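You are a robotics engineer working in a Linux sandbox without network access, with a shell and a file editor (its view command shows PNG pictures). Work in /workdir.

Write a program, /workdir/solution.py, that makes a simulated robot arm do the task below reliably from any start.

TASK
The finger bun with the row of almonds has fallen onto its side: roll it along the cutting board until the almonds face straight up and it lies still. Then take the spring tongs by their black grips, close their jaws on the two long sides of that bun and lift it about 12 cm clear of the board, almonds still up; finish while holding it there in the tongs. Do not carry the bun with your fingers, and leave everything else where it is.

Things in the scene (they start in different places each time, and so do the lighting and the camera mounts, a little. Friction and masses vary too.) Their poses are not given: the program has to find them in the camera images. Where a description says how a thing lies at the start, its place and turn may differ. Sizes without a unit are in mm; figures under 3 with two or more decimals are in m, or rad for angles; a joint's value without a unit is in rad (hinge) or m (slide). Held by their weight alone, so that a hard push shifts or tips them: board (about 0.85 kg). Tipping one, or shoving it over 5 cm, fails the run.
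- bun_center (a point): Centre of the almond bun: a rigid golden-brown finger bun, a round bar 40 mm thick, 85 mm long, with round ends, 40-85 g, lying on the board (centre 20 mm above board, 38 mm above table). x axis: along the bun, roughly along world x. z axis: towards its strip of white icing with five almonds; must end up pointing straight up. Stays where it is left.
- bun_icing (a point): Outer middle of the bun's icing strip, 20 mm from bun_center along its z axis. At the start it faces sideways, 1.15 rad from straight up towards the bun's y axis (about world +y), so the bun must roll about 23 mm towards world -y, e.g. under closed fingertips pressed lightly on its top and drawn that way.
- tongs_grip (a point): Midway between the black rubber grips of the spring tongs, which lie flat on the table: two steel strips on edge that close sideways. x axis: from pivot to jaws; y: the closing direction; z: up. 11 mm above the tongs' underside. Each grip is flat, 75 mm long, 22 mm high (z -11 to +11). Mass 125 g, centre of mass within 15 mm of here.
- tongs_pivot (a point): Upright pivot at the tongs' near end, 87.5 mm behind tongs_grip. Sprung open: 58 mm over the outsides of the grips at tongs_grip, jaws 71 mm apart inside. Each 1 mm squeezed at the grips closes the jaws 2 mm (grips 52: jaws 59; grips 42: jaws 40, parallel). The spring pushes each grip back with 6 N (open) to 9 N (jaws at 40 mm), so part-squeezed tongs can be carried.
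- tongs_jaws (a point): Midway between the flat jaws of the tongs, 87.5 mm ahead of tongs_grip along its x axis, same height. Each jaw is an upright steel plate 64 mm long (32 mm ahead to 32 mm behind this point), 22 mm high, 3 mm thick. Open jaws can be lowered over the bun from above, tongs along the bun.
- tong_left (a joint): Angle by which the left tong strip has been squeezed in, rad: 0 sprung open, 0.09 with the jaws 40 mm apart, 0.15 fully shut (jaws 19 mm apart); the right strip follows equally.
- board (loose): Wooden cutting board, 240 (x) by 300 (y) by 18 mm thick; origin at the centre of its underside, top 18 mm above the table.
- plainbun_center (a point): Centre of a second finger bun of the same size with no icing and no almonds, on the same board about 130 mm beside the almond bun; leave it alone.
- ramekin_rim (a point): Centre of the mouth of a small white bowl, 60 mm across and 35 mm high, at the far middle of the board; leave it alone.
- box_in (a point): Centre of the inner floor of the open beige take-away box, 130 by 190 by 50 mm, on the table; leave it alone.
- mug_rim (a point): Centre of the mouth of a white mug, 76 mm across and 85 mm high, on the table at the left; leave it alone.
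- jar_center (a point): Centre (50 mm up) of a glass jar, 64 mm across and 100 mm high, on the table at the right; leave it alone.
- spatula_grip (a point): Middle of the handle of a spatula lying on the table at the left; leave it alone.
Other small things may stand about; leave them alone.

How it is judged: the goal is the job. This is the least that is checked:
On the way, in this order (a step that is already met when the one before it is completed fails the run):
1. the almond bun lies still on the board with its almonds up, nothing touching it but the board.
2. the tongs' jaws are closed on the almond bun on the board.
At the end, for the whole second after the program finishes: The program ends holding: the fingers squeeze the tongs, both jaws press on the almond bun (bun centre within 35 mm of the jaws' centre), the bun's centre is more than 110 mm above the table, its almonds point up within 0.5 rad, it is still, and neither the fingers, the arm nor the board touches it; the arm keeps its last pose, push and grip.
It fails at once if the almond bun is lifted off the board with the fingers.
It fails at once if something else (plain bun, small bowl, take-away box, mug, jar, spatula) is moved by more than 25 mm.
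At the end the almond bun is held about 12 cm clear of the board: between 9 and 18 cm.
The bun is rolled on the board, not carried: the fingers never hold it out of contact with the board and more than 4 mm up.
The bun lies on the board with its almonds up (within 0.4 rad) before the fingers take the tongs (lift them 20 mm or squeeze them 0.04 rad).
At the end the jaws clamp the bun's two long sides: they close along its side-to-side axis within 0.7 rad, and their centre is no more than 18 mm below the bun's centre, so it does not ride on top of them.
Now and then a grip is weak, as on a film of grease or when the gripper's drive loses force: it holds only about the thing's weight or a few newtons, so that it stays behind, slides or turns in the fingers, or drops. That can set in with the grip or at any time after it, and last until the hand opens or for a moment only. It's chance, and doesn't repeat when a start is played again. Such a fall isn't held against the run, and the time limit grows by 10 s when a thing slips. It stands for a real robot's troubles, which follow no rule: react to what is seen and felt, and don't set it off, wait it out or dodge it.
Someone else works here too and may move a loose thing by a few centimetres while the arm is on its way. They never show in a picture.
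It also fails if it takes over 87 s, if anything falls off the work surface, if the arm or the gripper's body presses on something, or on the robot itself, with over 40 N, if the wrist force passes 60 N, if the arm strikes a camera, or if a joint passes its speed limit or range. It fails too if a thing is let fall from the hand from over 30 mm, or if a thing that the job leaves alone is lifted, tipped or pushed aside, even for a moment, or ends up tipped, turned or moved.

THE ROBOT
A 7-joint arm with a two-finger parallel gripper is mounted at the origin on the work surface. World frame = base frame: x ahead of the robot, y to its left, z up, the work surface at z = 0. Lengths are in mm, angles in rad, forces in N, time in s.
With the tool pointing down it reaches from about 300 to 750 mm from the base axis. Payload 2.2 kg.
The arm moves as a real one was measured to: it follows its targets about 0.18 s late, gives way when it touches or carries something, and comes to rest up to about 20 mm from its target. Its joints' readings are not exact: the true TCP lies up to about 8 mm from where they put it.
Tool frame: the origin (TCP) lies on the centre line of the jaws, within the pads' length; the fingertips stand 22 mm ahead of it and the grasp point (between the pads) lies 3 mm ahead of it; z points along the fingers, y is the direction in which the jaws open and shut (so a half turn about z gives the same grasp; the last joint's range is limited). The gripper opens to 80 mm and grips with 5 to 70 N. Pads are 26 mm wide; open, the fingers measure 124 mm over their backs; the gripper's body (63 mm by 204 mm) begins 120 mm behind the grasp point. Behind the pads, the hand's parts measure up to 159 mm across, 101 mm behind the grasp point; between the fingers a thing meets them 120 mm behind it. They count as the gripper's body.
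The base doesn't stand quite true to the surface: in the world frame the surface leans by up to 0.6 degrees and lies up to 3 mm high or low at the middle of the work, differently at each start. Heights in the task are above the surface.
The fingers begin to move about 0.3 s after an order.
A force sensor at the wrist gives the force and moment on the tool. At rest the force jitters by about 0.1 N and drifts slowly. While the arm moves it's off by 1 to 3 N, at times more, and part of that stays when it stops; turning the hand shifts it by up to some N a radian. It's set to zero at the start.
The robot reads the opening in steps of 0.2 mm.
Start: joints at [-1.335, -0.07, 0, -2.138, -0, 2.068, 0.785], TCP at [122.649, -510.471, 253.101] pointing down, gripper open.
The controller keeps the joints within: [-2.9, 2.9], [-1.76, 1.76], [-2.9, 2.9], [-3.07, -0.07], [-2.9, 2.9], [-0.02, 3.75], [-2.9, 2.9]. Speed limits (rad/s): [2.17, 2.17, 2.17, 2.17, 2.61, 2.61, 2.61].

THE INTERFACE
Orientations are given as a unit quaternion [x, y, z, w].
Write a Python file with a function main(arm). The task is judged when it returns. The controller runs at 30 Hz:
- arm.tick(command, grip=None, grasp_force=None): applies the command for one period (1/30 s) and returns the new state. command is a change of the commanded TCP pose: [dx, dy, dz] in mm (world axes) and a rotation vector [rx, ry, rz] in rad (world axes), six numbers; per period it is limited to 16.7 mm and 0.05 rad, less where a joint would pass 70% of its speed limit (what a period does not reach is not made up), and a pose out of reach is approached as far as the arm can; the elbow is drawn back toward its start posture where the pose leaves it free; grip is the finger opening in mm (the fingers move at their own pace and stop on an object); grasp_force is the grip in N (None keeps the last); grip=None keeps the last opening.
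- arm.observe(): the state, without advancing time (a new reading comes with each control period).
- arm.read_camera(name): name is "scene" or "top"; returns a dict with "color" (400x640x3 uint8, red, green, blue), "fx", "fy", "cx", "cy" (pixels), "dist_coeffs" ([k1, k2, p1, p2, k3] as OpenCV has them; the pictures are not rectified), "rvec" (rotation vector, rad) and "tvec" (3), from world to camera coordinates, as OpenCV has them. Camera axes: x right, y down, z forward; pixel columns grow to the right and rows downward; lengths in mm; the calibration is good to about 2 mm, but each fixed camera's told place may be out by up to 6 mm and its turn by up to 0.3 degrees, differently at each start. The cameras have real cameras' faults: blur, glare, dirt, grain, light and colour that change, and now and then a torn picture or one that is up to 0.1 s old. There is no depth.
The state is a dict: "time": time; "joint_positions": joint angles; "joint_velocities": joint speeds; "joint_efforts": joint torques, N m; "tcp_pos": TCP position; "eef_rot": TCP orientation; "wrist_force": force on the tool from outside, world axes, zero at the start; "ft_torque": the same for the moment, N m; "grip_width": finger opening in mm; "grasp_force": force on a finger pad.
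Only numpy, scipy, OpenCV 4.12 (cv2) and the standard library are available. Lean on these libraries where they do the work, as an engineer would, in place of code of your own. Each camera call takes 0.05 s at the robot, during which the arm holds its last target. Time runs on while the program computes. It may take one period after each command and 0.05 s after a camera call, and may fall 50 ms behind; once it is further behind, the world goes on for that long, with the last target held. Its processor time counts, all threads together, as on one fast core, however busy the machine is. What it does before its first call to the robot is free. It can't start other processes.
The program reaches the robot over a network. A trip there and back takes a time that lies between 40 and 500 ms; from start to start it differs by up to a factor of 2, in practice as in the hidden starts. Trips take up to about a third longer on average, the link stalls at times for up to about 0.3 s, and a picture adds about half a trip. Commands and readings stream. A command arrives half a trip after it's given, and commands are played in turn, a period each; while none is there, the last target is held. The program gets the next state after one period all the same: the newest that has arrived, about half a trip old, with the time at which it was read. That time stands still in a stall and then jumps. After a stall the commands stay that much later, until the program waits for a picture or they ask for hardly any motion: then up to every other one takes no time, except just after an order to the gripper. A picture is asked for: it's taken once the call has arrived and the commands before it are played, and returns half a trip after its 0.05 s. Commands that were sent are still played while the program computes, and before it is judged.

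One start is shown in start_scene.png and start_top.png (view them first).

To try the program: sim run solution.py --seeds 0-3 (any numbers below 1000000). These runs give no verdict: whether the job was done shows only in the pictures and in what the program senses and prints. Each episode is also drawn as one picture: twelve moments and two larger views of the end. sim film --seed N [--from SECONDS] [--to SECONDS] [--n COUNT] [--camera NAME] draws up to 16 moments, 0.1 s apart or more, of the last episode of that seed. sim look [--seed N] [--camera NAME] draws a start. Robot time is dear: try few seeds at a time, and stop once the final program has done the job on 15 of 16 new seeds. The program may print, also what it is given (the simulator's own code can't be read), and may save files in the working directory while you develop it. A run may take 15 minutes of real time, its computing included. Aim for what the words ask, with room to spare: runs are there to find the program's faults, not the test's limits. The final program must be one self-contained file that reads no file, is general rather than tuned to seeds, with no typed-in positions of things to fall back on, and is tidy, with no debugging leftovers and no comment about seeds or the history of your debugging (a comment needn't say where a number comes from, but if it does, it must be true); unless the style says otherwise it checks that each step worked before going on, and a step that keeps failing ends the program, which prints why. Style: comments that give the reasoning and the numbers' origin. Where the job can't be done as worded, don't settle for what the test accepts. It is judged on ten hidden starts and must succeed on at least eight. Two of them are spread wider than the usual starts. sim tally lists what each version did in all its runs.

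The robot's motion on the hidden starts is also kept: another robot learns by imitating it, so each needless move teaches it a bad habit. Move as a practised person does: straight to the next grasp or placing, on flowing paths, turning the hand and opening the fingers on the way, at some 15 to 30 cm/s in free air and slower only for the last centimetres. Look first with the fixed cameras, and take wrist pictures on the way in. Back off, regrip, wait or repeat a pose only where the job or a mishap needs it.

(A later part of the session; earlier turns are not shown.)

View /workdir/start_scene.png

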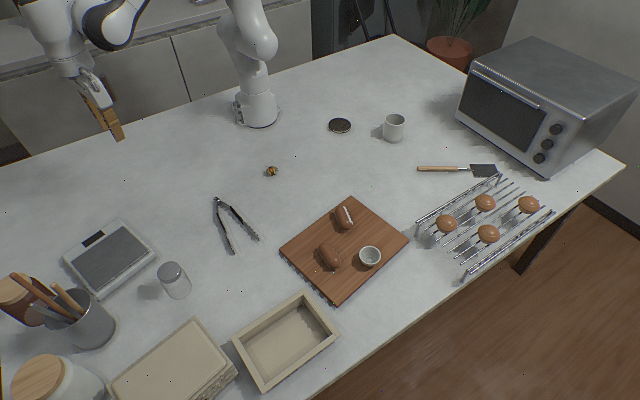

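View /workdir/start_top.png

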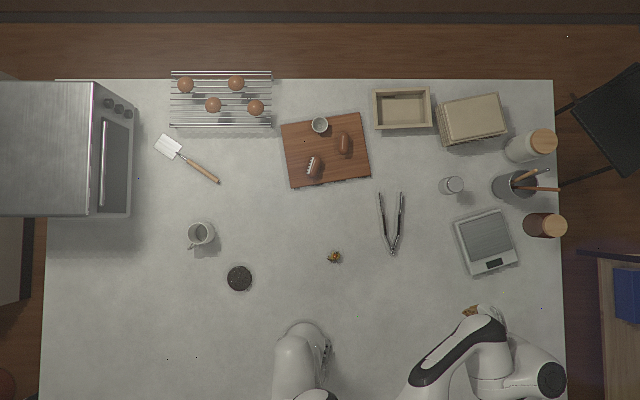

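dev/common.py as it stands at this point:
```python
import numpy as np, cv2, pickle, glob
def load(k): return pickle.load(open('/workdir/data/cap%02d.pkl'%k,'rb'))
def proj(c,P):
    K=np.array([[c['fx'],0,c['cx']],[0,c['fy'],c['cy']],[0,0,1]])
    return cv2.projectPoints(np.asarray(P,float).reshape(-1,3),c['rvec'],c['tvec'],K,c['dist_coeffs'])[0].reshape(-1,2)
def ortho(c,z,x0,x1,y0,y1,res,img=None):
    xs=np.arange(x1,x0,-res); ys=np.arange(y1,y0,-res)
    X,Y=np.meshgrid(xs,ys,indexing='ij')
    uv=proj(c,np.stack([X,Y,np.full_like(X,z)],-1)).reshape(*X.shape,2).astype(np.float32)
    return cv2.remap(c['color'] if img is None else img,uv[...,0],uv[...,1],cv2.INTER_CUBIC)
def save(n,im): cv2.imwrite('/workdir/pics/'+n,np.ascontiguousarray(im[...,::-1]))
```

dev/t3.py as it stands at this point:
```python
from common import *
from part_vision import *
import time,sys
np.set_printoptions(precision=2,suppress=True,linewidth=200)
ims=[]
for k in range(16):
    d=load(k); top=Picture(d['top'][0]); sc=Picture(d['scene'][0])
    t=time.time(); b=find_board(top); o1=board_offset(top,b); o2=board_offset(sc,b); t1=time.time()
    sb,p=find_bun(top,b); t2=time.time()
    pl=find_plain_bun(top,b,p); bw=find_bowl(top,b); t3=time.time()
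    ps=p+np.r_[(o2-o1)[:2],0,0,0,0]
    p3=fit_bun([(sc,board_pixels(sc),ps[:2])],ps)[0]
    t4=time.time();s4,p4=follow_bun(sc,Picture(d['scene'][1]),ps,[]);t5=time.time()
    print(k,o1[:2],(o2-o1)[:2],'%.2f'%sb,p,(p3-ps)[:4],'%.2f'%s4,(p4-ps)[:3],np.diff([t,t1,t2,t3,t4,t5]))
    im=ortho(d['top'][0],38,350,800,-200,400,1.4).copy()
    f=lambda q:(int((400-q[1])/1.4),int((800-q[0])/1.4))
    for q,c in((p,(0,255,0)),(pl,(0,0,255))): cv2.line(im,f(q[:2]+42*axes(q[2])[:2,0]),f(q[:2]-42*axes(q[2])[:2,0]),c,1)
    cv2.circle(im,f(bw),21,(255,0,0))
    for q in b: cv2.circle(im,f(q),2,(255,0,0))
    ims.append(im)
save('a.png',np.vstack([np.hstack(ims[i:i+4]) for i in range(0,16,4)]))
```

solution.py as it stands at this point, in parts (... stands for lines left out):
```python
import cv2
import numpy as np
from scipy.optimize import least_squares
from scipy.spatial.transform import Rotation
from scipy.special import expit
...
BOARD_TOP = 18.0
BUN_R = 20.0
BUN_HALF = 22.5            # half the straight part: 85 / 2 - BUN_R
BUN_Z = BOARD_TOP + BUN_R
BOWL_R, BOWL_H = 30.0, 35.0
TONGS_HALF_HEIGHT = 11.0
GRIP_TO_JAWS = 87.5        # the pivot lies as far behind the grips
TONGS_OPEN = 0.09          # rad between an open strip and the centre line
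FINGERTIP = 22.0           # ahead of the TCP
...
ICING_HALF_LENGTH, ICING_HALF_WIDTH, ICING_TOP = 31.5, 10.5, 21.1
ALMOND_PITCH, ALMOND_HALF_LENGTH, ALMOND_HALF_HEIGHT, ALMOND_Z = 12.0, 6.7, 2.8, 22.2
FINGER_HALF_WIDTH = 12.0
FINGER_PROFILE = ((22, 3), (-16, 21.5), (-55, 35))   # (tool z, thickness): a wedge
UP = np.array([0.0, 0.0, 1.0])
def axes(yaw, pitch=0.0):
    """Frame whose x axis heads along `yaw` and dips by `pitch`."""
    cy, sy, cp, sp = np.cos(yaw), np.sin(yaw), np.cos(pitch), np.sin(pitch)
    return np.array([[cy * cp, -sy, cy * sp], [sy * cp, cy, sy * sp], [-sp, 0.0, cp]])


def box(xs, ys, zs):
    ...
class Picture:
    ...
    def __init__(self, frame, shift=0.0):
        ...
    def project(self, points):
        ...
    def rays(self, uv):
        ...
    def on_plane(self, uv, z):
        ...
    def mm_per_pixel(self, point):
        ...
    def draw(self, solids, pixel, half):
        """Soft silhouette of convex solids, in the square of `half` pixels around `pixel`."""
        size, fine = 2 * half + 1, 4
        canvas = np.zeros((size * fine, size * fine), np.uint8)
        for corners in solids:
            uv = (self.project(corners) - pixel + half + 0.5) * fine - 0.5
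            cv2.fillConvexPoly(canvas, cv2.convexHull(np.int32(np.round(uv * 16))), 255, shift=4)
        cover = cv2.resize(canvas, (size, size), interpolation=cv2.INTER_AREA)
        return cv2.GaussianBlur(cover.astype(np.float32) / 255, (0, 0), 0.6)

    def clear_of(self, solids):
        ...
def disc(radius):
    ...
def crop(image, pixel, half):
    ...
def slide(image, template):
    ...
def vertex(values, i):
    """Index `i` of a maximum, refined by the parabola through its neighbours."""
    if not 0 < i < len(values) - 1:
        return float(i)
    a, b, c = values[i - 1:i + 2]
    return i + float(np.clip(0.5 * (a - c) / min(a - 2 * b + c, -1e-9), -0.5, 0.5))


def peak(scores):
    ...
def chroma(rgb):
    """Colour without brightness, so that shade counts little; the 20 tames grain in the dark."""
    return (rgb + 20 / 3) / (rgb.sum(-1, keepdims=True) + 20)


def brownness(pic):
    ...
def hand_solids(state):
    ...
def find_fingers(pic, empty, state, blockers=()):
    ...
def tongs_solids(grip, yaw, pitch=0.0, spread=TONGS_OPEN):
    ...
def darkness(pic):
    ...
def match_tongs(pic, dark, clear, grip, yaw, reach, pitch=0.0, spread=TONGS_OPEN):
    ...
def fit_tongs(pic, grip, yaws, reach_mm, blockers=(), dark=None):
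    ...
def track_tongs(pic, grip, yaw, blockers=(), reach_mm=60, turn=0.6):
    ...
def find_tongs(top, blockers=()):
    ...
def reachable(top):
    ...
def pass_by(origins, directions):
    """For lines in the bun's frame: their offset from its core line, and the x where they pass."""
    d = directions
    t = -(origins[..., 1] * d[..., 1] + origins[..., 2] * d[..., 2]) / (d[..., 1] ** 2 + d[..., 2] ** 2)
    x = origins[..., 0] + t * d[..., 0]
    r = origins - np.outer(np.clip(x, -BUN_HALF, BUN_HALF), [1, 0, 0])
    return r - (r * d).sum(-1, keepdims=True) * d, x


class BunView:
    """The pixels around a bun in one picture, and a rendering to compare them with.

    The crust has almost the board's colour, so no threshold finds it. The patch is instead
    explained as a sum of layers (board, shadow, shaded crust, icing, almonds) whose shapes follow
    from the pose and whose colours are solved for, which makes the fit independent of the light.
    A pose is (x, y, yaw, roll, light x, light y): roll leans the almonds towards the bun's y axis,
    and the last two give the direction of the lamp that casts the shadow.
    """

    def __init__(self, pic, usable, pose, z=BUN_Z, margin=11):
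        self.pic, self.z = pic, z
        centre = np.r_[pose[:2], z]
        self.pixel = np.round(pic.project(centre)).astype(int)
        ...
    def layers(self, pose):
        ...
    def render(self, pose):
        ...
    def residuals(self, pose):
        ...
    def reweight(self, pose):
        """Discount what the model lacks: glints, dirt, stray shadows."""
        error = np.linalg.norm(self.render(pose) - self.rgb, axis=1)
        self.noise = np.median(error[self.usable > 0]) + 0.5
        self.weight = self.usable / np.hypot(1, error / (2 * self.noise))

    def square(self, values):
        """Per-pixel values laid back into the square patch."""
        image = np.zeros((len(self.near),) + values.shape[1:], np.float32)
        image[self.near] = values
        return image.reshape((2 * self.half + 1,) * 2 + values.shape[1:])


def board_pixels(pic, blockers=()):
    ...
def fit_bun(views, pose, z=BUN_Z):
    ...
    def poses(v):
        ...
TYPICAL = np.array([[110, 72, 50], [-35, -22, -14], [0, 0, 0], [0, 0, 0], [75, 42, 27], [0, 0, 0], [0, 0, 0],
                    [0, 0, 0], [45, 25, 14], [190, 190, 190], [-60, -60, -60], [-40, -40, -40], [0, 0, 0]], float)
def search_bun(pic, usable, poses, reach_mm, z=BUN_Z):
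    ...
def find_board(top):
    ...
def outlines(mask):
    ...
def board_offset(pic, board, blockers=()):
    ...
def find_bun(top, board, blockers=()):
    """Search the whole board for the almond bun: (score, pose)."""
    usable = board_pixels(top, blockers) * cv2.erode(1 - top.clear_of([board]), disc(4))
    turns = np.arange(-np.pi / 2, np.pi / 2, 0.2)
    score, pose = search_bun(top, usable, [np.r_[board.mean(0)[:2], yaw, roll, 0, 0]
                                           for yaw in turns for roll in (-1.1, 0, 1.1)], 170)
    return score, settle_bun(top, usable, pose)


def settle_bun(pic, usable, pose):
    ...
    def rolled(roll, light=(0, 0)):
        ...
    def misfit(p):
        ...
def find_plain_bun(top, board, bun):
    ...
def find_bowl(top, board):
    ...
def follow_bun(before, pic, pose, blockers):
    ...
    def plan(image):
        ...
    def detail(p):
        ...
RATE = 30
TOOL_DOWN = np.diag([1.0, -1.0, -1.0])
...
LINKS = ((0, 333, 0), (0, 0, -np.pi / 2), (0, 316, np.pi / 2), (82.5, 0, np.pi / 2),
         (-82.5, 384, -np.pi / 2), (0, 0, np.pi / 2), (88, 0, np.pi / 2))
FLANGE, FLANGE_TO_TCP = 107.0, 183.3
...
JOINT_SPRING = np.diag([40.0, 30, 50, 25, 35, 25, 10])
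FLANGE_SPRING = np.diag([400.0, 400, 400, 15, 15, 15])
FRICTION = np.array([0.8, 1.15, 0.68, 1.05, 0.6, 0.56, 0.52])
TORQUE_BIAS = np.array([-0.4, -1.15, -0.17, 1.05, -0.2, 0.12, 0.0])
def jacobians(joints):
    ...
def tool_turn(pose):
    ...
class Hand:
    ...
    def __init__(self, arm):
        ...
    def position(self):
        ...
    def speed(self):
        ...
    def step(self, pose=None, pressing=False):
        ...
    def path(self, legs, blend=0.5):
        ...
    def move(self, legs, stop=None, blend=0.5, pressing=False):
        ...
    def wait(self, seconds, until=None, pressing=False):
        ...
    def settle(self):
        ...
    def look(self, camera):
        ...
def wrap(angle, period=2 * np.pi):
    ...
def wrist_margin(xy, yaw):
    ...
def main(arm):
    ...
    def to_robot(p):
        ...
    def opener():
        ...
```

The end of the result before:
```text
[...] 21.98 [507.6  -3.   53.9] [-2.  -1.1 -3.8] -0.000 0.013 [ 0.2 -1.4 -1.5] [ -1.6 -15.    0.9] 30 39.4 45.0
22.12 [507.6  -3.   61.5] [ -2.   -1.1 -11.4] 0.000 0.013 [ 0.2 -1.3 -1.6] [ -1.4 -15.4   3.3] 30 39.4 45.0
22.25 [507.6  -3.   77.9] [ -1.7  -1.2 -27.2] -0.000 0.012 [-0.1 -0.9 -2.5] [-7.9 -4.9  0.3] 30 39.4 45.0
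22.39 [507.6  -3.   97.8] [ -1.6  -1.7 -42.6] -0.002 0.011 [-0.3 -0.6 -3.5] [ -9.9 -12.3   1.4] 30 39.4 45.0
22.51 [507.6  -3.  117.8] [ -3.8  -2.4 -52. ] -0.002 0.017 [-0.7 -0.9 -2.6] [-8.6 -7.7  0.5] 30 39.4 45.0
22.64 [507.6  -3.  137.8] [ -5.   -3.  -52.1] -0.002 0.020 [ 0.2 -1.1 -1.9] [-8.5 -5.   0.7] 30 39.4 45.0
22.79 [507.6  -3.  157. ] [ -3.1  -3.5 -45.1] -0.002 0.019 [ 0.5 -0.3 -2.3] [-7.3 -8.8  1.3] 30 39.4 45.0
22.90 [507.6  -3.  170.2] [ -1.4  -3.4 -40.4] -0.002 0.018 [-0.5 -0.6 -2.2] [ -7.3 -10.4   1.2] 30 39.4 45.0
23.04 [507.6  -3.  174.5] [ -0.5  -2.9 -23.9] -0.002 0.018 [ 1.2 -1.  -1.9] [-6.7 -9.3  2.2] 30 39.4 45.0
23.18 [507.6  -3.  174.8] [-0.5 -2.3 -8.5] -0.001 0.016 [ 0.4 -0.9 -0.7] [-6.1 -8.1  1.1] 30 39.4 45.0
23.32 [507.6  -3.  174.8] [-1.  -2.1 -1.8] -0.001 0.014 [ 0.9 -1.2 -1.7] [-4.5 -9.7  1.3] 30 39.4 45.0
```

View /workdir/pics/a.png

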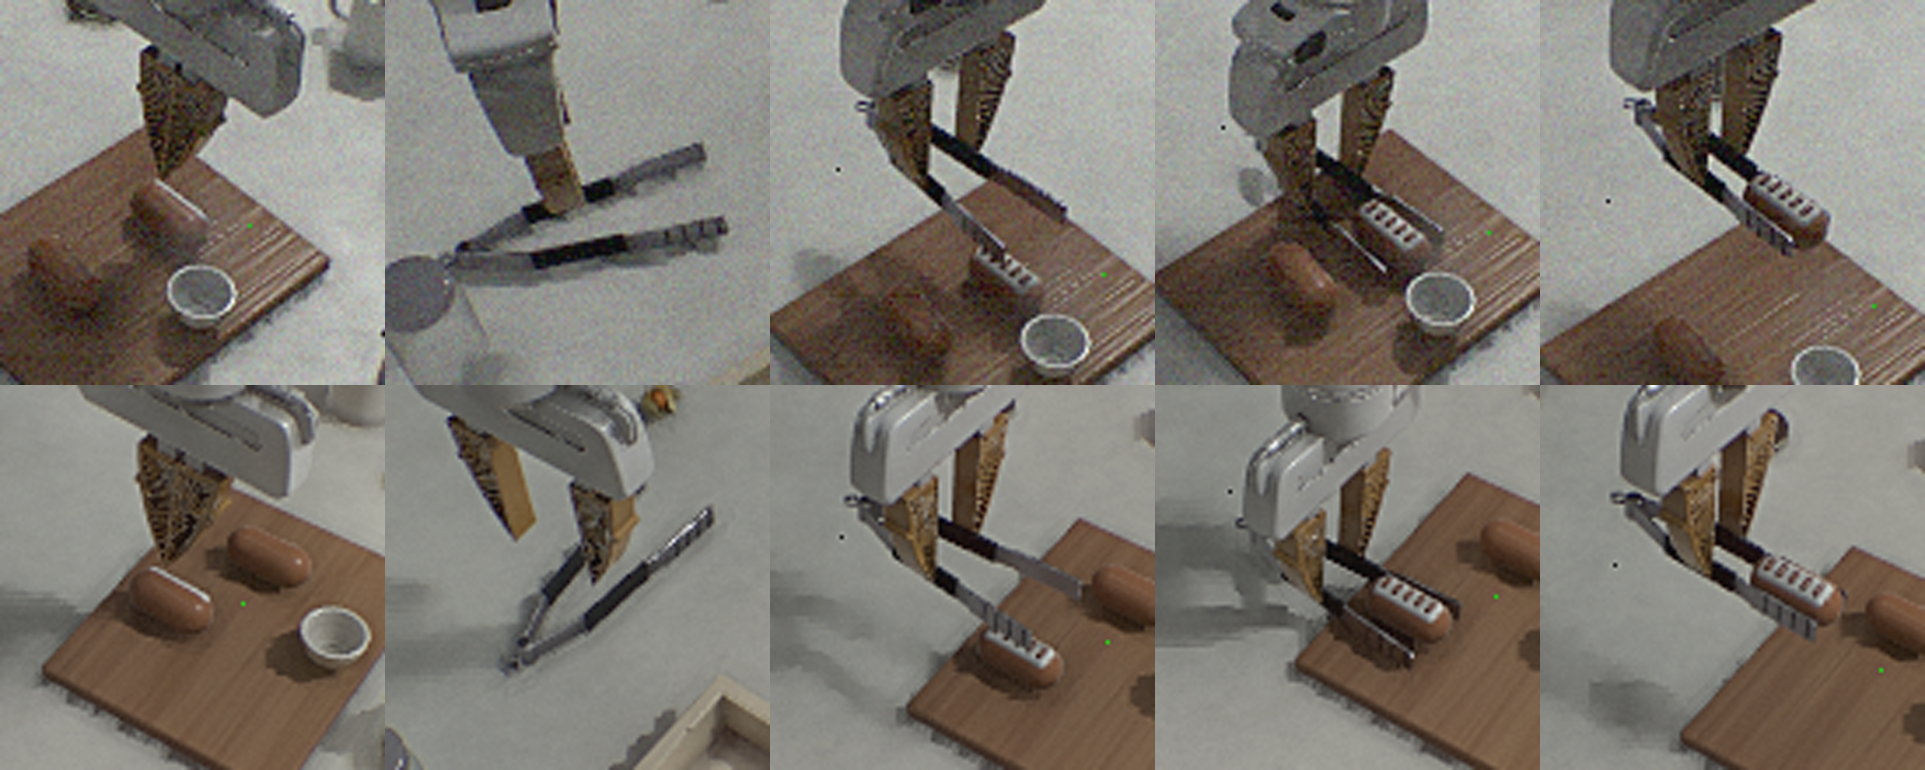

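```bash
cd /workdir/dev; cat > part_vision.py <<'E'
"""Roll the almond bun upright with the fingertips, then lift it with the spring tongs.

The top camera finds things; the scene camera, which sees past the arm, is compared with the
fingers just before each contact, because camera and arm may disagree by more than the 10 mm of
clearance at the grips and at the jaws. Lengths are in mm, angles in rad, forces in N.
"""
import itertools

import cv2
import numpy as np
from scipy.optimize import least_squares
from scipy.spatial.transform import Rotation
from scipy.special import expit

# ---- Given in the task ----
BOARD_TOP, BOARD_HALF = 18.0, (120.0, 150.0)
BUN_R = 20.0
BUN_HALF = 22.5            # half the straight part: 85 / 2 - BUN_R
BUN_Z = BOARD_TOP + BUN_R
FALLEN_ROLL = 1.15
BOWL_R, BOWL_RIM_Z = 30.0, BOARD_TOP + 35.0
TONGS_HALF_HEIGHT = 11.0
GRIP_TO_JAWS = 87.5        # the pivot lies as far behind the grips
JAW_HALF_LENGTH = 32.0
TONGS_OPEN = 0.09          # between an open strip and the centre line
FINGERTIP = 22.0           # ahead of the TCP
MID_REACH = np.array([525.0, 0.0, 0.0])     # of 300..750: the middle of whole-table searches

# ---- Fitted to camera pictures ----
ICING_HALF_LENGTH, ICING_HALF_WIDTH, ICING_TOP = 31.5, 10.5, 21.1
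ALMOND_PITCH, ALMOND_HALF_LENGTH, ALMOND_HALF_HEIGHT, ALMOND_Z = 12.0, 6.7, 2.8, 22.2
FINGER_HALF_WIDTH = 12.0
FINGER_PROFILE = ((22, 3), (-16, 21.5), (-55, 35), (-100, 35))   # (tool z, thickness): a wedge

UP = np.array([0.0, 0.0, 1.0])


# =============================== Geometry ===============================

def axes(yaw, pitch=0.0):
    """Frame whose x axis heads along `yaw` and dips by `pitch`."""
    cy, sy, cp, sp = np.cos(yaw), np.sin(yaw), np.cos(pitch), np.sin(pitch)
    return np.array([[cy * cp, -sy, cy * sp], [sy * cp, cy, sy * sp], [-sp, 0.0, cp]])


def wrap(angle, period=2 * np.pi):
    return (angle + period / 2) % period - period / 2


def spread(limit, step):
    """Values from -limit to limit, with zero among them."""
    return step * np.arange(-round(limit / step), round(limit / step) + 1)


def box(xs, ys, zs):
    return np.array(list(itertools.product(xs, ys, zs)), float)


def board_solid(board):
    """Corners of the board, whose pose is (x, y, yaw); the odd ones are its top."""
    x, y = BOARD_HALF
    return np.r_[board[:2], 0] + box((-x, x), (-y, y), (0, BOARD_TOP)) @ axes(board[2]).T


def bowl_rim(bowl):
    angles = np.linspace(0, 2 * np.pi, 16, endpoint=False)
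    return np.r_[bowl, BOWL_RIM_Z] + BOWL_R * np.c_[np.cos(angles), np.sin(angles), 0 * angles]


def bun_core(bun):
    """Points along the axis of a bun whose pose begins (x, y, yaw)."""
    return np.r_[bun[:2], BUN_Z] + np.outer(np.linspace(-BUN_HALF, BUN_HALF, 5), axes(bun[2])[:, 0])


def tongs_solids(grip, yaw, pitch=0.0, opening=TONGS_OPEN):
    """(black grips, steel parts) as convex solids; `opening` is each strip's angle from parallel."""
    heights = (-TONGS_HALF_HEIGHT, TONGS_HALF_HEIGHT)
    # Grip, neck and jaw of the left strip when parallel, measured from the pivot.
    parts = [box((50, 125), (15, 21), heights),
             np.vstack([box((0,), (0, 3), heights), box((50,), (17, 20), heights)]),
             box((125, 207), (20, 23), heights)]
    placed = [grip + ((part @ axes(opening).T) * [1, side, 1] - [GRIP_TO_JAWS, 0, 0]) @ axes(yaw, pitch).T
              for part in parts for side in (1, -1)]
    return placed[:2], placed[2:]


# The arm's links (a, d, alpha; modified Denavit-Hartenberg). They reproduce the reported TCP.
LINKS = ((0, 333, 0), (0, 0, -np.pi / 2), (0, 316, np.pi / 2), (82.5, 0, np.pi / 2),
         (-82.5, 384, -np.pi / 2), (0, 0, np.pi / 2), (88, 0, np.pi / 2))
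TO_FLANGE, TO_TCP = 107.0, 290.3            # from the last joint


def joint_lines(joints):
    """A point on each joint's axis, and the axis."""
    frame, origin, pivots, spins = np.eye(3), np.zeros(3), [], []
    for (a, d, alpha), angle in zip(LINKS, joints):
        c, s = np.cos(alpha), np.sin(alpha)
        frame = frame @ [[1, 0, 0], [0, c, -s], [0, s, c]]
        origin = origin + frame @ [a, 0, d]
        frame = frame @ axes(angle)
        pivots.append(origin)
        spins.append(frame[:, 2])
    return np.array(pivots), np.array(spins)


def robot_solids(state):
    """(fingers, everything else that can block a view) where the joint readings put them."""
    tcp, turn, gap = state["tcp_pos"], Rotation.from_quat(state["eef_rot"]), state["grip_width"] / 2
    width = (-FINGER_HALF_WIDTH, FINGER_HALF_WIDTH)
    fingers = [tcp + turn.apply(np.vstack([box(width, (side * gap, side * (gap + thick)), (z,))
                                           for z, thick in FINGER_PROFILE])) for side in (-1, 1)]
    body = tcp + turn.apply(box((-35, 35), (-106, 106), (-112, -260)))
    pivots, cube = joint_lines(state["joint_positions"])[0], box(*[(-75, 75)] * 3)
    links = [np.vstack([pivots[i] + cube, pivots[i + 1] + cube]) for i in (3, 5)]     # forearm, wrist
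    return fingers, [body] + links


# =============================== Pictures ===============================

class Picture:
    """One frame with its camera model. `shift` is added to the camera's told place."""

    def __init__(self, frame):
        self.rgb = frame["color"].astype(np.float32)
        self.K = np.array([[frame["fx"], 0, frame["cx"]], [0, frame["fy"], frame["cy"]], [0, 0, 1]])
        self.dist = np.array(frame["dist_coeffs"], float)
        self.R = cv2.Rodrigues(np.array(frame["rvec"], float))[0]
        self.eye = -self.R.T @ np.array(frame["tvec"], float)

    def project(self, points):
        local = (np.asarray(points, float) - self.eye) @ self.R.T
        uv = cv2.projectPoints(local.reshape(-1, 3), np.zeros(3), np.zeros(3), self.K, self.dist)[0]
        return uv.reshape(local.shape[:-1] + (2,))

    def rays(self, uv):
        xy = cv2.undistortPoints(np.asarray(uv, float).reshape(-1, 1, 2), self.K, self.dist)
        d = np.c_[xy[:, 0], np.ones(len(xy))] @ self.R
        return (d / np.linalg.norm(d, axis=1, keepdims=True)).reshape(np.shape(uv)[:-1] + (3,))

    def on_plane(self, uv, z):
        d = self.rays(uv)
        return self.eye + d * (z - self.eye[2]) / d[..., 2:]

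    def displaced(self, point, offset):
        """The point at the same height that appears `offset` pixels from `point`."""
        return self.on_plane(self.project(point) + offset, point[2])

    def mm_per_pixel(self, point):
        return (self.R @ (point - self.eye))[2] / self.K[0, 0]

    def draw(self, solids, pixel, half):
        """Soft silhouette of convex solids, in the square of `half` pixels around `pixel`."""
        size, fine = 2 * half + 1, 4
        canvas = np.zeros((size * fine, size * fine), np.uint8)
        for corners in solids:
            uv = (self.project(corners) - pixel + half + 0.5) * fine - 0.5
            cv2.fillConvexPoly(canvas, cv2.convexHull(np.int32(np.round(uv * 16))), 255, shift=4)
        cover = cv2.resize(canvas, (size, size), interpolation=cv2.INTER_AREA)
        return cv2.GaussianBlur(cover.astype(np.float32) / 255, (0, 0), 0.6)

    def cover(self, solids, margin):
        """Mask of the solids, grown by `margin` pixels (shrunk if negative)."""
        mask = np.zeros(self.rgb.shape[:2], np.uint8)
        for corners in solids:
            cv2.fillConvexPoly(mask, cv2.convexHull(np.int32(np.round(self.project(corners)))), 1)
        return np.float32((cv2.dilate if margin > 0 else cv2.erode)(mask, disc(abs(margin))))

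    def clear_of(self, solids, margin=2):
        return 1 - self.cover(solids, margin)

    def reachable(self):
        """Mask of the table ahead of the robot, with half the tongs' length round its reach."""
        angles = np.linspace(-1.2, 1.2, 25)
        ring = [(r * np.cos(a), r * np.sin(a), 0) for r, way in ((200, 1), (870, -1)) for a in angles[::way]]
        return cv2.fillPoly(np.zeros(self.rgb.shape[:2], np.float32), [np.int32(self.project(ring))], 1)


def disc(radius):
    return cv2.getStructuringElement(cv2.MORPH_ELLIPSE, (2 * radius + 1,) * 2)


def crop(image, pixel, half):
    return cv2.getRectSubPix(image, (2 * half + 1,) * 2, (float(pixel[0]), float(pixel[1])))


def slide(image, template):
    return cv2.matchTemplate(np.float32(image), np.float32(template), cv2.TM_CCORR)


def vertex(values, i):
    """Index `i` of a maximum, refined by the parabola through its neighbours."""
    if not 0 < i < len(values) - 1:
        return float(i)
    a, b, c = values[i - 1:i + 2]
    return i + float(np.clip(0.5 * (a - c) / min(a - 2 * b + c, -1e-9), -0.5, 0.5))


def peak(scores):
    """Best score of a square map, and its offset (u, v) from the map's middle."""
    v, u = np.unravel_index(scores.argmax(), scores.shape)
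    return scores[v, u], np.array([vertex(scores[v], u), vertex(scores[:, u], v)]) - len(scores) // 2


def sweep(match, angles):
    """Best (score, offset, angle) over the score maps `match(angle)`."""
    scores, offsets = zip(*(peak(match(angle)) for angle in angles))
    best = int(np.argmax(scores))
    return scores[best], offsets[best], np.interp(vertex(scores, best), range(len(angles)), angles)


def chroma(rgb):
    """Colour without brightness, so that shade counts little; the 20 tames grain in the dark."""
    return (rgb + 20 / 3) / (rgb.sum(-1, keepdims=True) + 20)


def detail(rgb, width):
    """Log brightness without what varies slowly (glare, soft shadow)."""
    level = np.log(rgb + 10)
    return level - cv2.GaussianBlur(level, (0, 0), width)


# =============================== Finding the fingers ===============================

def find_fingers(pic, empty, state, blockers=()):
    """(score 0..1, where the camera sees the fingers less where the joints put them).

    `empty` is the same view without the hand. Each pixel is placed between that background's
    colour and the fingers' ochre, and the fingers' silhouette is slid over the result.
    """
    half, reach = 30, 8                     # pixels; 8 is about 20 mm, arm and camera error together
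    tcp = state["tcp_pos"]
    fingers, rest = robot_solids(state)
    pixel = np.round(pic.project(tcp))
    shape = pic.draw(fingers, pixel, half)
    tips = pic.draw([tcp + Rotation.from_quat(state["eef_rot"]).apply(box((-25, 25), (-85, 85), (-30, 40)))],
                    pixel, half)
    window = cv2.dilate(shape, disc(4)) * tips * crop(pic.clear_of([rest[0], *blockers]), pixel, half)
    core = shape * window > 0.9
    if core.sum() < 20:
        return 0.0, np.zeros(3)
    now, then = (chroma(cv2.GaussianBlur(crop(p.rgb, pixel, half + reach), (0, 0), 0.6)) for p in (pic, empty))
    then += np.median((now - then).reshape(-1, 3), axis=0)          # the light's colour drifts
    template, offset = (2 * shape - 1) * window, np.zeros(2)
    for _ in range(3):
        contrast = np.median(crop(now, half + reach + offset, half)[core], axis=0) - then
        share = np.clip(((now - then) * contrast).sum(-1) / ((contrast ** 2).sum(-1) + 1e-4), 0, 1)
        score, offset = peak(slide(2 * share - 1, template))
    return score / np.abs(template).sum(), pic.mm_per_pixel(tcp) * offset @ pic.R[:2]


# =============================== Finding the tongs ===============================

class TongsView:
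    """A picture reduced to thin dark things, to be matched with the tongs."""

    def __init__(self, pic, usable):
        self.pic, self.usable = pic, usable
        grey = pic.rgb.mean(-1)
        around = cv2.morphologyEx(cv2.GaussianBlur(grey, (0, 0), 1.2), cv2.MORPH_CLOSE, np.ones((15, 15)))
        self.dark = usable * np.clip(1 - grey / (around + 1), 0, 1) ** 2    # squared: grips beat shadows

    def match(self, grip, yaw, reach_mm, pitch=0.0, opening=TONGS_OPEN):
        """Map of the normalised correlation for shifts of up to `reach_mm`."""
        scale = self.pic.mm_per_pixel(grip)
        pixel, half, reach = np.round(self.pic.project(grip)), int(135 / scale), int(reach_mm / scale)
        black, steel = (self.pic.draw(s, pixel, half) for s in tongs_solids(grip, yaw, pitch, opening))
        template = black ** 2 + 0.15 * steel
        window = cv2.dilate(np.float32(black + steel > 0.2), disc(4))
        image, seen = (crop(x, pixel, half + reach) for x in (self.dark, self.usable))
        # The floors keep blank table and mostly hidden places from scoring.
        energy = slide(image ** 2, window) + 0.0005 * window.sum()
        shown = np.maximum(slide(seen, template ** 2), 0.4 * (template ** 2).sum())
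        return slide(image, template) / np.sqrt(energy * shown)

    def best(self, grip, yaws, reach_mm):
        score, offset, yaw = sweep(lambda yaw: self.match(grip, yaw, reach_mm), yaws)
        return score, self.pic.displaced(grip, offset), yaw

    def track(self, grip, yaw, reach_mm=60, turn=0.6):
        """(score, grip, yaw) near a known pose: coarse, then fine."""
        _, grip, yaw = self.best(grip, yaw + spread(turn, 0.1), reach_mm)
        return self.best(grip, yaw + spread(0.09, 0.03), 12)

    def find(self):
        """Search all the arm can reach, then settle which end has the jaws."""
        _, grip, yaw = self.best(MID_REACH + TONGS_HALF_HEIGHT * UP, spread(np.pi, 0.125), 560)
        return max((self.track(grip, yaw + flip, 25, 0.1) for flip in (0, np.pi)), key=lambda found: found[0])


# =============================== Finding the board and the bowl ===============================

def match_board(pic, usable, board, turns, reach_mm):
    """Slide the board's outline over the brown pixels: (score 0..1, pose)."""
    colour = chroma(cv2.GaussianBlur(pic.rgb, (0, 0), 1.0))
    brown = colour[..., 0] - colour[..., 2]
    brown -= np.median(brown[pic.reachable() > 0])          # mostly grey table
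    centre = np.r_[board[:2], BOARD_TOP]
    scale = pic.mm_per_pixel(centre)
    pixel, half = np.round(pic.project(centre)), int(225 / scale)
    # The wood is 0.15 to 0.3 browner than the table, but only some 0.05 under glare.
    image = crop(usable * np.clip((brown - 0.04) / 0.03, -1, 1), pixel, half + int(reach_mm / scale))

    def match(yaw):
        shape = pic.draw([board_solid(np.r_[board[:2], yaw])], pixel, half)
        return slide(image, shape / shape.sum())

    score, offset, yaw = sweep(match, board[2] + turns)
    return score, np.r_[pic.displaced(centre, offset)[:2], yaw]


def find_board(top, usable):
    _, board = match_board(top, usable * top.reachable(), MID_REACH, spread(np.pi / 2, 0.2), 350)
    return match_board(top, usable, board, spread(0.12, 0.03), 20)


def find_bowl(top, board):
    """(x, y) of the bowl: the thin bright ring of its rim, in blue, where the wood is dark."""
    centre = np.r_[board[:2], BOWL_RIM_Z]
    scale = top.mm_per_pixel(centre)
    k = spread(BOWL_R / scale + 4, 1)
    miss = np.hypot(*np.meshgrid(k, k)) - (BOWL_R - 1) / scale
    ring = np.exp(-miss ** 2 / 1.5) - np.exp(-(miss - 2) ** 2 / 1.5)
    bright = np.clip(detail(top.rgb[..., 2], 2.0), -0.2, 0.2) * top.cover([board_solid(board)], 3)
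    _, offset = peak(slide(crop(bright, top.project(centre), int(170 / scale) + len(k) // 2), ring))
    return top.displaced(centre, offset)[:2]


# =============================== Finding the buns ===============================

def pass_by(origins, d):
    """For lines in the bun's frame: their offset from its core line, and the x where they pass."""
    t = -(origins[..., 1] * d[..., 1] + origins[..., 2] * d[..., 2]) / (d[..., 1] ** 2 + d[..., 2] ** 2)
    x = origins[..., 0] + t * d[..., 0]
    r = origins - np.outer(np.clip(x, -BUN_HALF, BUN_HALF), [1, 0, 0])
    return r - (r * d).sum(-1, keepdims=True) * d, x


class BunView:
    """The pixels around a bun in one picture, and a rendering to compare them with.

    The crust has almost the board's colour, so no threshold finds it. The patch is instead
    explained as a sum of layers (board, shadow, shaded crust, icing, almonds) whose shapes follow
    from the pose and whose colours are solved for, which makes the fit independent of the light.
    A pose is (x, y, yaw, roll, light x, light y): roll leans the almonds towards the bun's y axis,
    and the last two give the direction of the lamp that casts the shadow.
    """

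    # The layers' usual blue levels, roughly, for searches that come before any fit.
    USUAL_BLUE = np.array([50, -14, 0, 0, 27, 0, 0, 0, 14, 190, -60, -40, 0], float)

    def __init__(self, pic, usable, pose, z=BUN_Z, margin=11):
        self.pic, self.z = pic, z
        centre, frame = np.r_[pose[:2], z], axes(pose[2])
        scale = pic.mm_per_pixel(centre)
        self.pixel, self.half = np.round(pic.project(centre)), int((47 + margin) / scale)
        self.blur = 0.27 * scale
        uv = np.dstack(np.meshgrid(*[spread(self.half, 1)] * 2)).reshape(-1, 2)
        rays = pic.rays(uv + self.pixel)
        self.near = np.linalg.norm(pass_by((pic.eye - centre) @ frame, rays @ frame)[0], axis=1) < BUN_R + margin
        self.rays, self.ramp = rays[self.near], uv[self.near] / self.half
        self.ground = pic.on_plane(uv[self.near] + self.pixel, z - BUN_R)
        self.rgb = crop(pic.rgb, self.pixel, self.half).reshape(-1, 3)[self.near]
        self.usable = crop(usable, self.pixel, self.half).ravel()[self.near]
        self.weight, self.noise = self.usable, 1.0

    def layers(self, pose):
        x, y, yaw, roll, *light = pose
        centre, frame, blur = np.array([x, y, self.z]), axes(yaw), self.blur
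        eye, d = (self.pic.eye - centre) @ frame, self.rays @ frame
        offset, passing = pass_by(eye, d)
        miss = np.linalg.norm(offset, axis=1)
        crust = expit((BUN_R - miss) / blur)
        normal = offset / np.maximum(miss, BUN_R)[:, None]
        normal -= d * np.sqrt(1.02 - (normal ** 2).sum(1, keepdims=True))
        lamp = np.r_[light, 1.0] @ frame / np.hypot(1, np.hypot(*light))
        shadow = expit((BUN_R - np.linalg.norm(pass_by((self.ground - centre) @ frame, lamp)[0], axis=1)) / 2)

        # The icing is a flat bar: in the bun's cross-section it spans the rays between its corners.
        steep = np.hypot(d[:, 1], d[:, 2])
        across = (eye[2] * d[:, 1] - eye[1] * d[:, 2]) / steep
        away = roll - np.arctan2(eye[1], eye[2])            # how far it is turned from the camera
        c, s = np.cos(away), np.sin(away)
        foot = np.sqrt(BUN_R ** 2 - ICING_HALF_WIDTH ** 2)
        cy, cz = ICING_HALF_WIDTH * np.array([-1, 1, -1, 1]), np.array([ICING_TOP, ICING_TOP, foot, foot])
        corners = cy * c + cz * s
        corners = np.where(cz * c > cy * s, corners, np.sign(s) * np.maximum(np.abs(corners), BUN_R))
        depth = np.clip((ICING_TOP - across * s) / max(c, 0.2), 0,
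                        np.sqrt(np.maximum(ICING_TOP ** 2 + ICING_HALF_WIDTH ** 2 - across ** 2, 0)))
        span = expit((ICING_HALF_LENGTH - np.abs(passing - depth * d[:, 0] / steep)) * steep / blur)
        icing = span * (expit((corners.max() - across) / blur) - expit((corners.min() - across) / blur))

        # The almonds are a band on it that is dark at regular steps.
        aside, wide = across - ALMOND_Z * s, np.hypot(ALMOND_HALF_LENGTH * c, ALMOND_HALF_HEIGHT * s)
        band = span * (expit((wide - aside) / blur) - expit((-wide - aside) / blur))
        band *= 1 - crust * expit(-10 * c - 1)
        phase = 2 * np.pi * (passing - (ALMOND_Z - aside * s) * c * d[:, 0] / steep) / ALMOND_PITCH

        board, crust = (1 - crust) * (1 - icing), crust * (1 - icing)
        return np.column_stack([board, board * shadow, board[:, None] * self.ramp,
                                crust, crust[:, None] * normal, crust * np.maximum(normal @ lamp, 0),
                                icing, band, band * np.cos(phase), band * np.sin(phase)])

    def render(self, pose):
        layers = self.layers(pose)
        weighted = layers.T * self.weight ** 2
        self.colours = np.linalg.solve(weighted @ layers + 0.01 * np.eye(len(weighted)), weighted @ self.rgb)
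        return layers @ self.colours

    def residuals(self, pose):
        return (self.render(pose) - self.rgb) * self.weight[:, None] / self.noise

    def reweight(self, pose):
        """Discount what the model lacks: glints, dirt, stray shadows."""
        error = np.linalg.norm(self.render(pose) - self.rgb, axis=1)
        self.noise = 0.5 + np.average(error, weights=self.usable + 1e-6)
        self.weight = self.usable / np.hypot(1, error / (1.5 * self.noise))

    def square(self, values):
        """Per-pixel values laid back into the square patch."""
        image = np.zeros((len(self.near),) + values.shape[1:], np.float32)
        image[self.near] = values
        return image.reshape((2 * self.half + 1,) * 2 + values.shape[1:])

    def correlate(self, values, channel, usable, reach):
        """Map of the correlation of per-pixel `values` with `channel`, over the usable pixels."""
        window, template = self.square(np.ones(len(values))), self.square(values - values.mean())
        seen = crop(usable, self.pixel, self.half + reach)
        image = crop(channel, self.pixel, self.half + reach) * seen
        count, sum_t, sum_i = slide(seen, window) + 1e-3, slide(seen, template), slide(image, window)
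        spread_t = np.maximum(slide(seen, template ** 2) - sum_t ** 2 / count, 0.5 * (template ** 2).sum())
        spread_i = np.maximum(slide(image ** 2, window) - sum_i ** 2 / count, len(values))
        return (slide(image, template) - sum_t * sum_i / count) / np.sqrt(spread_t * spread_i)


def search_bun(pic, usable, bun, turns, rolls, reach_mm, z=BUN_Z, margin=11):
    """Slide renderings over the blue channel, where icing stands out most: (score, pose)."""
    centre, blue = np.r_[bun[:2], z], np.ascontiguousarray(pic.rgb[..., 2])
    reach = int(reach_mm / pic.mm_per_pixel(centre))

    def best(roll):
        def match(yaw):
            pose = np.r_[bun[:2], yaw, roll, bun[4:]]
            view = BunView(pic, usable, pose, z, margin)
            return view.correlate(view.layers(pose) @ view.USUAL_BLUE, blue, usable, reach)

        score, offset, yaw = sweep(match, bun[2] + turns)
        return score, np.r_[pic.displaced(centre, offset)[:2], yaw, roll, bun[4:]]

    return max(map(best, rolls), key=lambda found: found[0])


def fit_bun(views, bun, z=BUN_Z, margin=11):
    """Refine a pose in views [(picture, usable mask)...]. Yaw, roll and light are shared; each
    camera has its own (x, y), as their told places disagree. The first one's is returned."""
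    def poses(v):
        return [np.r_[xy, v[:4]] for xy in v[4:].reshape(-1, 2)]

    def residuals(v):
        return np.concatenate([q.residuals(p).ravel() for q, p in zip(patches, poses(v))] + [v[2:4]])

    v = np.r_[bun[2:], np.tile(bun[:2], len(views))]
    for _ in range(2):
        patches = [BunView(pic, usable, p, z, margin) for (pic, usable), p in zip(views, poses(v))]
        for patch, pose in zip(patches, poses(v)):
            patch.reweight(pose)
        v = least_squares(residuals, v, x_scale=[0.03, 0.05, 0.1, 0.1] + [1] * (len(v) - 4),
                          max_nfev=8, ftol=1e-3).x
    return poses(v)[0]


def with_roll(bun, roll):
    """The pose with another roll whose icing looks to be in the same place from above."""
    aside = 0.85 * BUN_R * (np.sin(bun[3]) - np.sin(roll))
    return np.r_[bun[:2] + aside * axes(bun[2])[:2, 1], bun[2], roll, bun[4:]]


def find_bun(top, usable, board):
    """Search the whole board for the almond bun: (score, pose)."""
    rolls = (-FALLEN_ROLL, 0.0, FALLEN_ROLL)
    score, bun = search_bun(top, usable, np.r_[board[:2], 0, 0, 0, 0], spread(np.pi / 2, 0.2), rolls, 170)
    # The icing alone hardly tells which side the crust is on, so fit each choice and compare.
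    whole = BunView(top, usable, with_roll(bun, 0.0), margin=24)

    def misfit(pose):
        return np.linalg.norm(whole.residuals(pose), axis=1).sum()

    lights = list(itertools.product(spread(0.7, 0.7), repeat=2))
    starts = [min((np.r_[with_roll(bun, roll)[:4], light] for light in lights), key=misfit) for roll in rolls]
    return score, min((fit_bun([(top, usable)], start) for start in starts), key=misfit)


def find_plain_bun(views, bun):
    """(x, y, yaw) of the other bun, which is lit like the almond bun and lies about 130 mm away.
    It is faint, so the views' scores are added on a common grid."""
    step, k = 4.0, spread(220, 4.0)
    grid = np.dstack([*np.meshgrid(k, k), np.zeros((len(k),) * 2)])
    apart = np.linalg.norm(grid, axis=-1)
    centre, prepared = np.r_[bun[:2], BUN_Z], []
    for pic, usable in views:
        known = BunView(pic, usable, bun)
        known.render(bun)
        reach = int(240 / pic.mm_per_pixel(centre))
        uv = np.float32(pic.project(centre + grid[::10, ::10]) - pic.project(centre) + reach)
        prepared.append((pic, usable * pic.clear_of([bun_core(bun)], 8), known.colours[:9].sum(1), reach,
                         cv2.remap(uv, np.float32(grid[..., :2] - k[0]) / (10 * step), None, cv2.INTER_LINEAR)))

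    def match(yaw):
        pose, total = np.r_[bun[:2], yaw, np.pi, bun[4:]], -((apart - 130) / 150) ** 2      # icing underneath
        for pic, usable, levels, reach, uv in prepared:
            view = BunView(pic, usable, pose)
            levels[2:4] = 0                 # the light's slope belongs to the other place
            scores = view.correlate(view.layers(pose)[:, :9] @ levels, pic.rgb.sum(-1), usable, reach)
            total = total + cv2.remap(scores, uv, None, cv2.INTER_LINEAR)
        return total

    _, offset, yaw = sweep(match, spread(np.pi / 2, 0.3))
    return np.r_[bun[:2] + step * offset, yaw]


def follow_bun(before, now, bun):
    """Find the bun of one view again in a later one from the same camera: (score, pose).

    From the scene camera the sideways icing is only a sliver that a glint can mimic; the earlier
    picture, glints and all, is then a safer template than the rendering.
    """
    step, half, reach = 2.0, 28, 30                      # mm per cell; cells
    k = spread(half + reach, 1) * step
    grid = np.dstack([*np.meshgrid(k, k), np.zeros((len(k),) * 2)])
    uv = np.float32(now[0].project(grid + np.r_[bun[:2], BUN_Z + 0.4 * BUN_R]))     # the visible upper half

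    def from_above(view):
        rgb, usable = (cv2.remap(image, uv, None, cv2.INTER_LINEAR) for image in (view[0].rgb, view[1]))
        rgb = np.where(usable[..., None] > 0.5, rgb, np.median(rgb[half:-half, half:-half], axis=(0, 1)))
        return np.dstack([detail(cv2.GaussianBlur(rgb, (0, 0), 1.0), 5), usable]) * usable[..., None]

    local = np.abs(grid @ axes(bun[2]))
    near = np.hypot(np.maximum(local[..., 0] - BUN_HALF, 0), local[..., 1]) < BUN_R + 8
    then, image = from_above(before) * near[..., None], from_above(now)[..., :3]

    def match(turn):
        rotation = cv2.getRotationMatrix2D((half + reach,) * 2, -np.degrees(turn), 1)
        turned = cv2.warpAffine(then, rotation, near.shape)[reach:-reach, reach:-reach]
        template, window = turned[..., :3], turned[..., 3]
        energy = slide((image ** 2).sum(-1), window) + 0.1
        return slide(image, template) / np.sqrt(energy * ((template ** 2).sum() + 0.1))

    score, offset, turn = sweep(match, spread(0.5, 0.1))
    return score, bun + np.r_[offset * step, turn, 0, 0, 0]
E
cat > t3.py <<'E'
from common import *
from part_vision import *
import time,sys
np.set_printoptions(precision=2,suppress=True,linewidth=220)
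ims=[]
def starts():
    for f in sorted(glob.glob('../data/cap*.pkl')):
        d=pickle.load(open(f,'rb')); yield d['top'][0],d['scene'][0]
    for f in sorted(glob.glob('../data/run*.pkl')):
        _,p=pickle.load(open(f,'rb')); yield p[0][1],p[1][1]
a,b=map(int,sys.argv[1:3])
for k,(ft,fs) in enumerate(starts()):
    if not a<=k<b: continue
    top=Picture(ft); sc=Picture(fs); one=top.clear_of([])
    t=time.time(); s1,b_=find_board(top,one); s2,b2=match_board(sc,one,b_,np.zeros(1),25); gap=np.r_[(b2-b_)[:2],0]; top.eye+=gap; board=b2
    bw=find_bowl(top,board); t1=time.time()
    V=[(p,p.cover([board_solid(board)[1::2]],-2)*p.clear_of([np.vstack([bowl_rim(bw),bowl_rim(bw)-35*UP])])) for p in (sc,top)]
    sb,p=find_bun(*V[1],board); t2=time.time()
    p3=fit_bun(V[::-1],p); t3=time.time()
    pl=find_plain_bun(V,p3);t4=time.time()
    st,g,y=TongsView(top,top.reachable()).find();t5=time.time()
    print(k,'%.2f %.2f'%(s1,s2),gap[:2],'%.2f'%sb,p,p3[2:],'%.2f'%st,np.diff([t,t1,t2,t3,t4,t5]))
    im=ortho(ft,38,300,800,-500,400,2.).copy()
    f=lambda q:(int((400-q[1]+gap[1])/2),int((800-q[0]+gap[0])/2))
    for q,c in((p,(0,255,0)),(pl,(0,0,255))): cv2.line(im,f(q[:2]+42*axes(q[2])[:2,0]),f(q[:2]-42*axes(q[2])[:2,0]),c,1)
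    cv2.circle(im,f(bw),15,(255,0,0)); cv2.arrowedLine(im,f(g),f(g+87*axes(y)[:,0]),(255,0,0))
    for q in board_solid(board): cv2.circle(im,f(q),2,(255,0,0))
    ims.append(im)
while len(ims)%4: ims.append(ims[0]*0)
save('a.png',np.vstack([np.hstack(ims[i:i+4]) for i in range(0,len(ims),4)]))
E
OMP_NUM_THREADS=1 python3 t3.py 0 16
```

View /workdir/pics/a.png

```text
0 0.62 0.80 [-15.23   4.74] 0.82 [501.84 117.33   0.87   1.18  -2.35  -1.97] [ 0.87  1.17 -2.89 -2.5 ] 0.81 [0.07 0.21 0.07 0.16 0.25]
1 0.89 0.80 [  6.84 -10.64] 0.85 [531.52  68.57  -0.58   1.15  -0.79   0.25] [-0.58  1.17 -0.72  0.21] 0.85 [0.06 0.17 0.05 0.15 0.25]
2 0.89 0.82 [-9.87  1.43] 0.86 [601.08 110.73  -0.26   1.22   0.1    0.53] [-0.27  1.23  0.11  0.81] 0.87 [0.06 0.15 0.08 0.15 0.25]
3 0.89 0.83 [2.35 0.99] 0.84 [575.4   44.43   0.3    1.19   0.77   0.71] [0.3  1.19 0.81 0.79] 0.78 [0.06 0.19 0.05 0.16 0.25]
4 0.87 0.81 [-5.71  4.75] 0.71 [504.98 -42.34  -1.06   1.18  -0.53  -0.19] [-1.06  1.2  -0.53 -0.17] 0.87 [0.06 0.18 0.06 0.16 0.26]
5 0.86 0.79 [-0.24 -3.06] 0.86 [554.89  62.65   0.14   1.18  -0.15   1.09] [ 0.13  1.18 -0.18  1.01] 0.85 [0.06 0.22 0.05 0.16 0.26]
6 0.91 0.86 [0.75 6.41] 0.87 [446.77 206.75   0.62   1.13  -0.87  -0.15] [ 0.62  1.1  -0.83 -0.12] 0.87 [0.06 0.22 0.04 0.16 0.25]
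7 0.88 0.75 [-3.68  6.88] 0.84 [536.13 -64.37   0.26   1.2    0.9    0.08] [0.25 1.2  0.76 0.17] 0.83 [0.06 0.21 0.05 0.16 0.27]
8 0.87 0.82 [ 8.74 -2.95] 0.84 [556.46 184.29   0.18   1.11  -0.18  -0.78] [ 0.18  1.12 -0.24 -0.75] 0.84 [0.06 0.23 0.05 0.16 0.26]
9 0.86 0.77 [-10.91   1.64] 0.79 [531.71 209.69   0.73   1.18  -0.4    0.96] [ 0.72  1.13 -0.41  0.68] 0.86 [0.06 0.17 0.05 0.16 0.27]
10 0.88 0.81 [2.44 6.13] 0.89 [624.63  -3.99  -0.06   1.16  -1.3    1.15] [-0.06  1.15 -0.79  0.62] 0.87 [0.06 0.2  0.07 0.16 0.26]
11 0.83 0.82 [ 3.94 -5.08] 0.80 [498.55  95.89   0.05   1.16  -0.19  -0.65] [ 0.05  1.17 -0.24 -0.67] 0.84 [0.06 0.16 0.05 0.15 0.25]
12 0.89 0.80 [ 6.12 -9.47] 0.71 [487.87 101.96   0.26  -1.06   0.45  -1.59] [ 0.26 -1.02  0.42 -1.58] 0.87 [0.06 0.22 0.06 0.15 0.27]
13 0.87 0.77 [-7.   -3.96] 0.85 [575.93  67.2   -0.67   1.17  -0.03   1.04] [-0.67  1.21 -0.06  0.6 ] 0.88 [0.06 0.17 0.06 0.15 0.26]
14 0.88 0.82 [0.32 0.08] 0.74 [494.39  52.44   0.45   0.79   0.79  -0.5 ] [ 0.45  0.96  0.83 -0.67] 0.79 [0.07 0.24 0.06 0.16 0.26]
15 0.89 0.83 [ 3.31 -3.69] 0.74 [594.17 156.76  -0.06   1.09   1.13  -1.26] [-0.06  1.09  1.3  -1.46] 0.85 [0.06 0.18 0.04 0.15 0.25]
```

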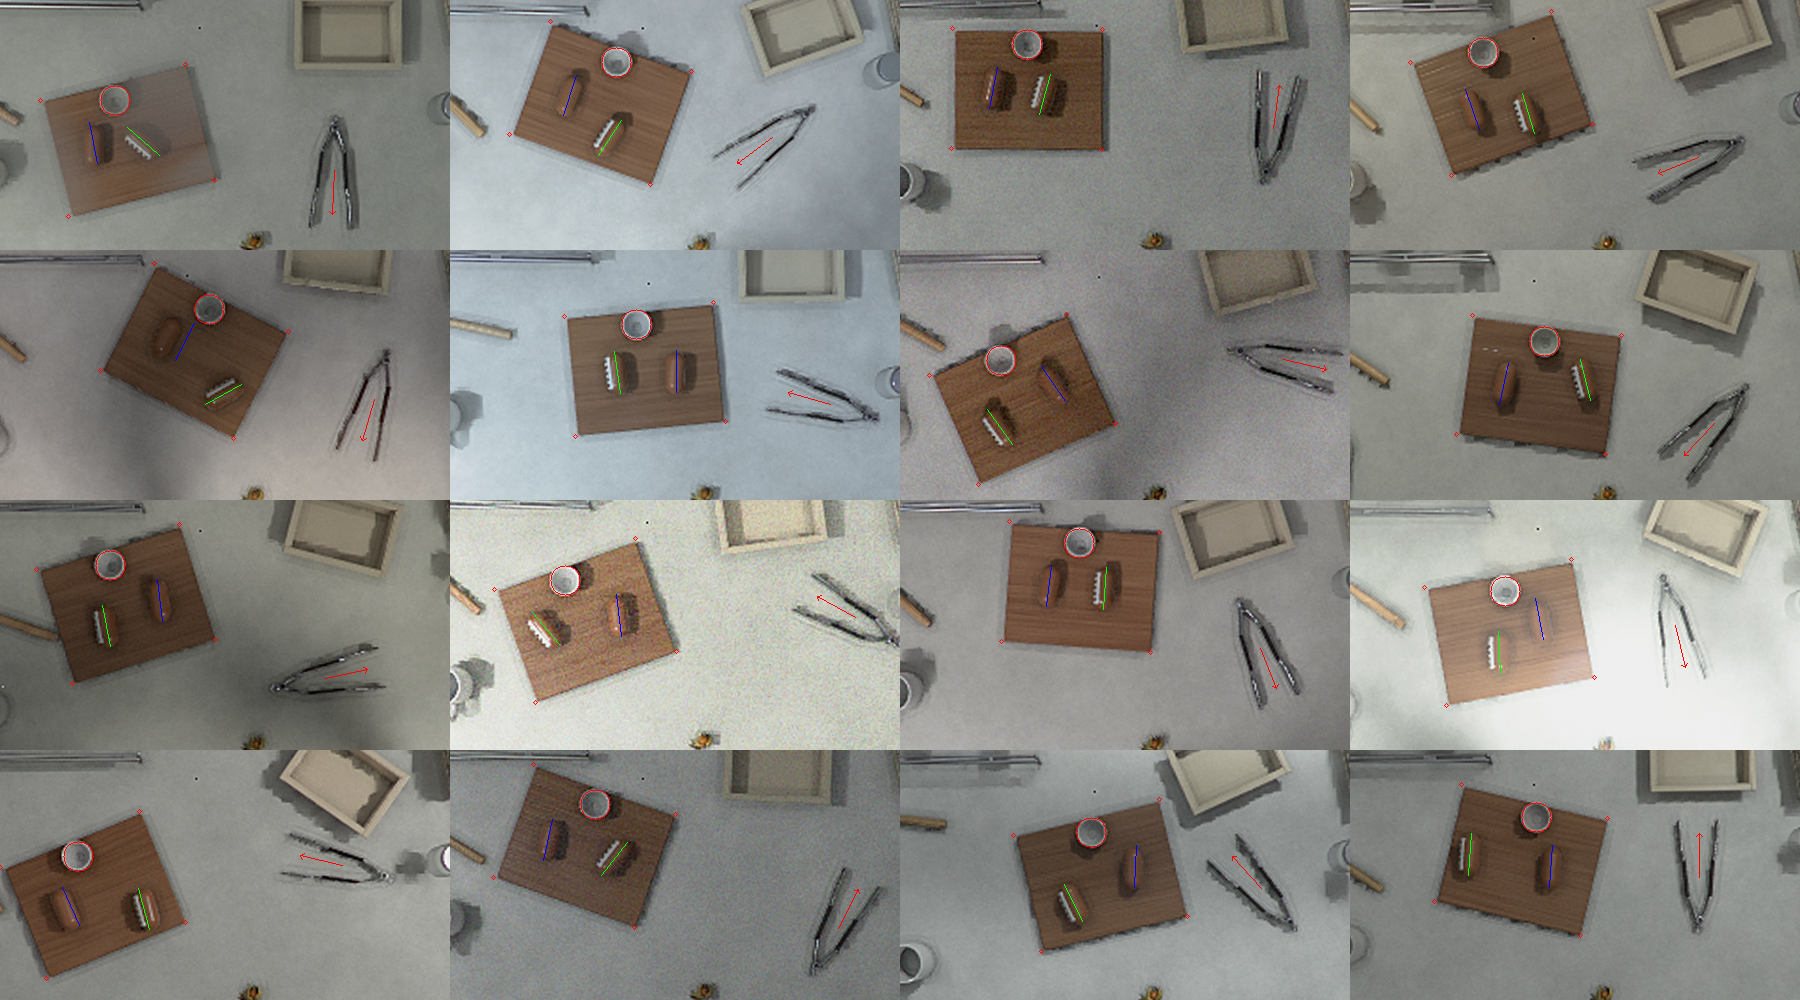

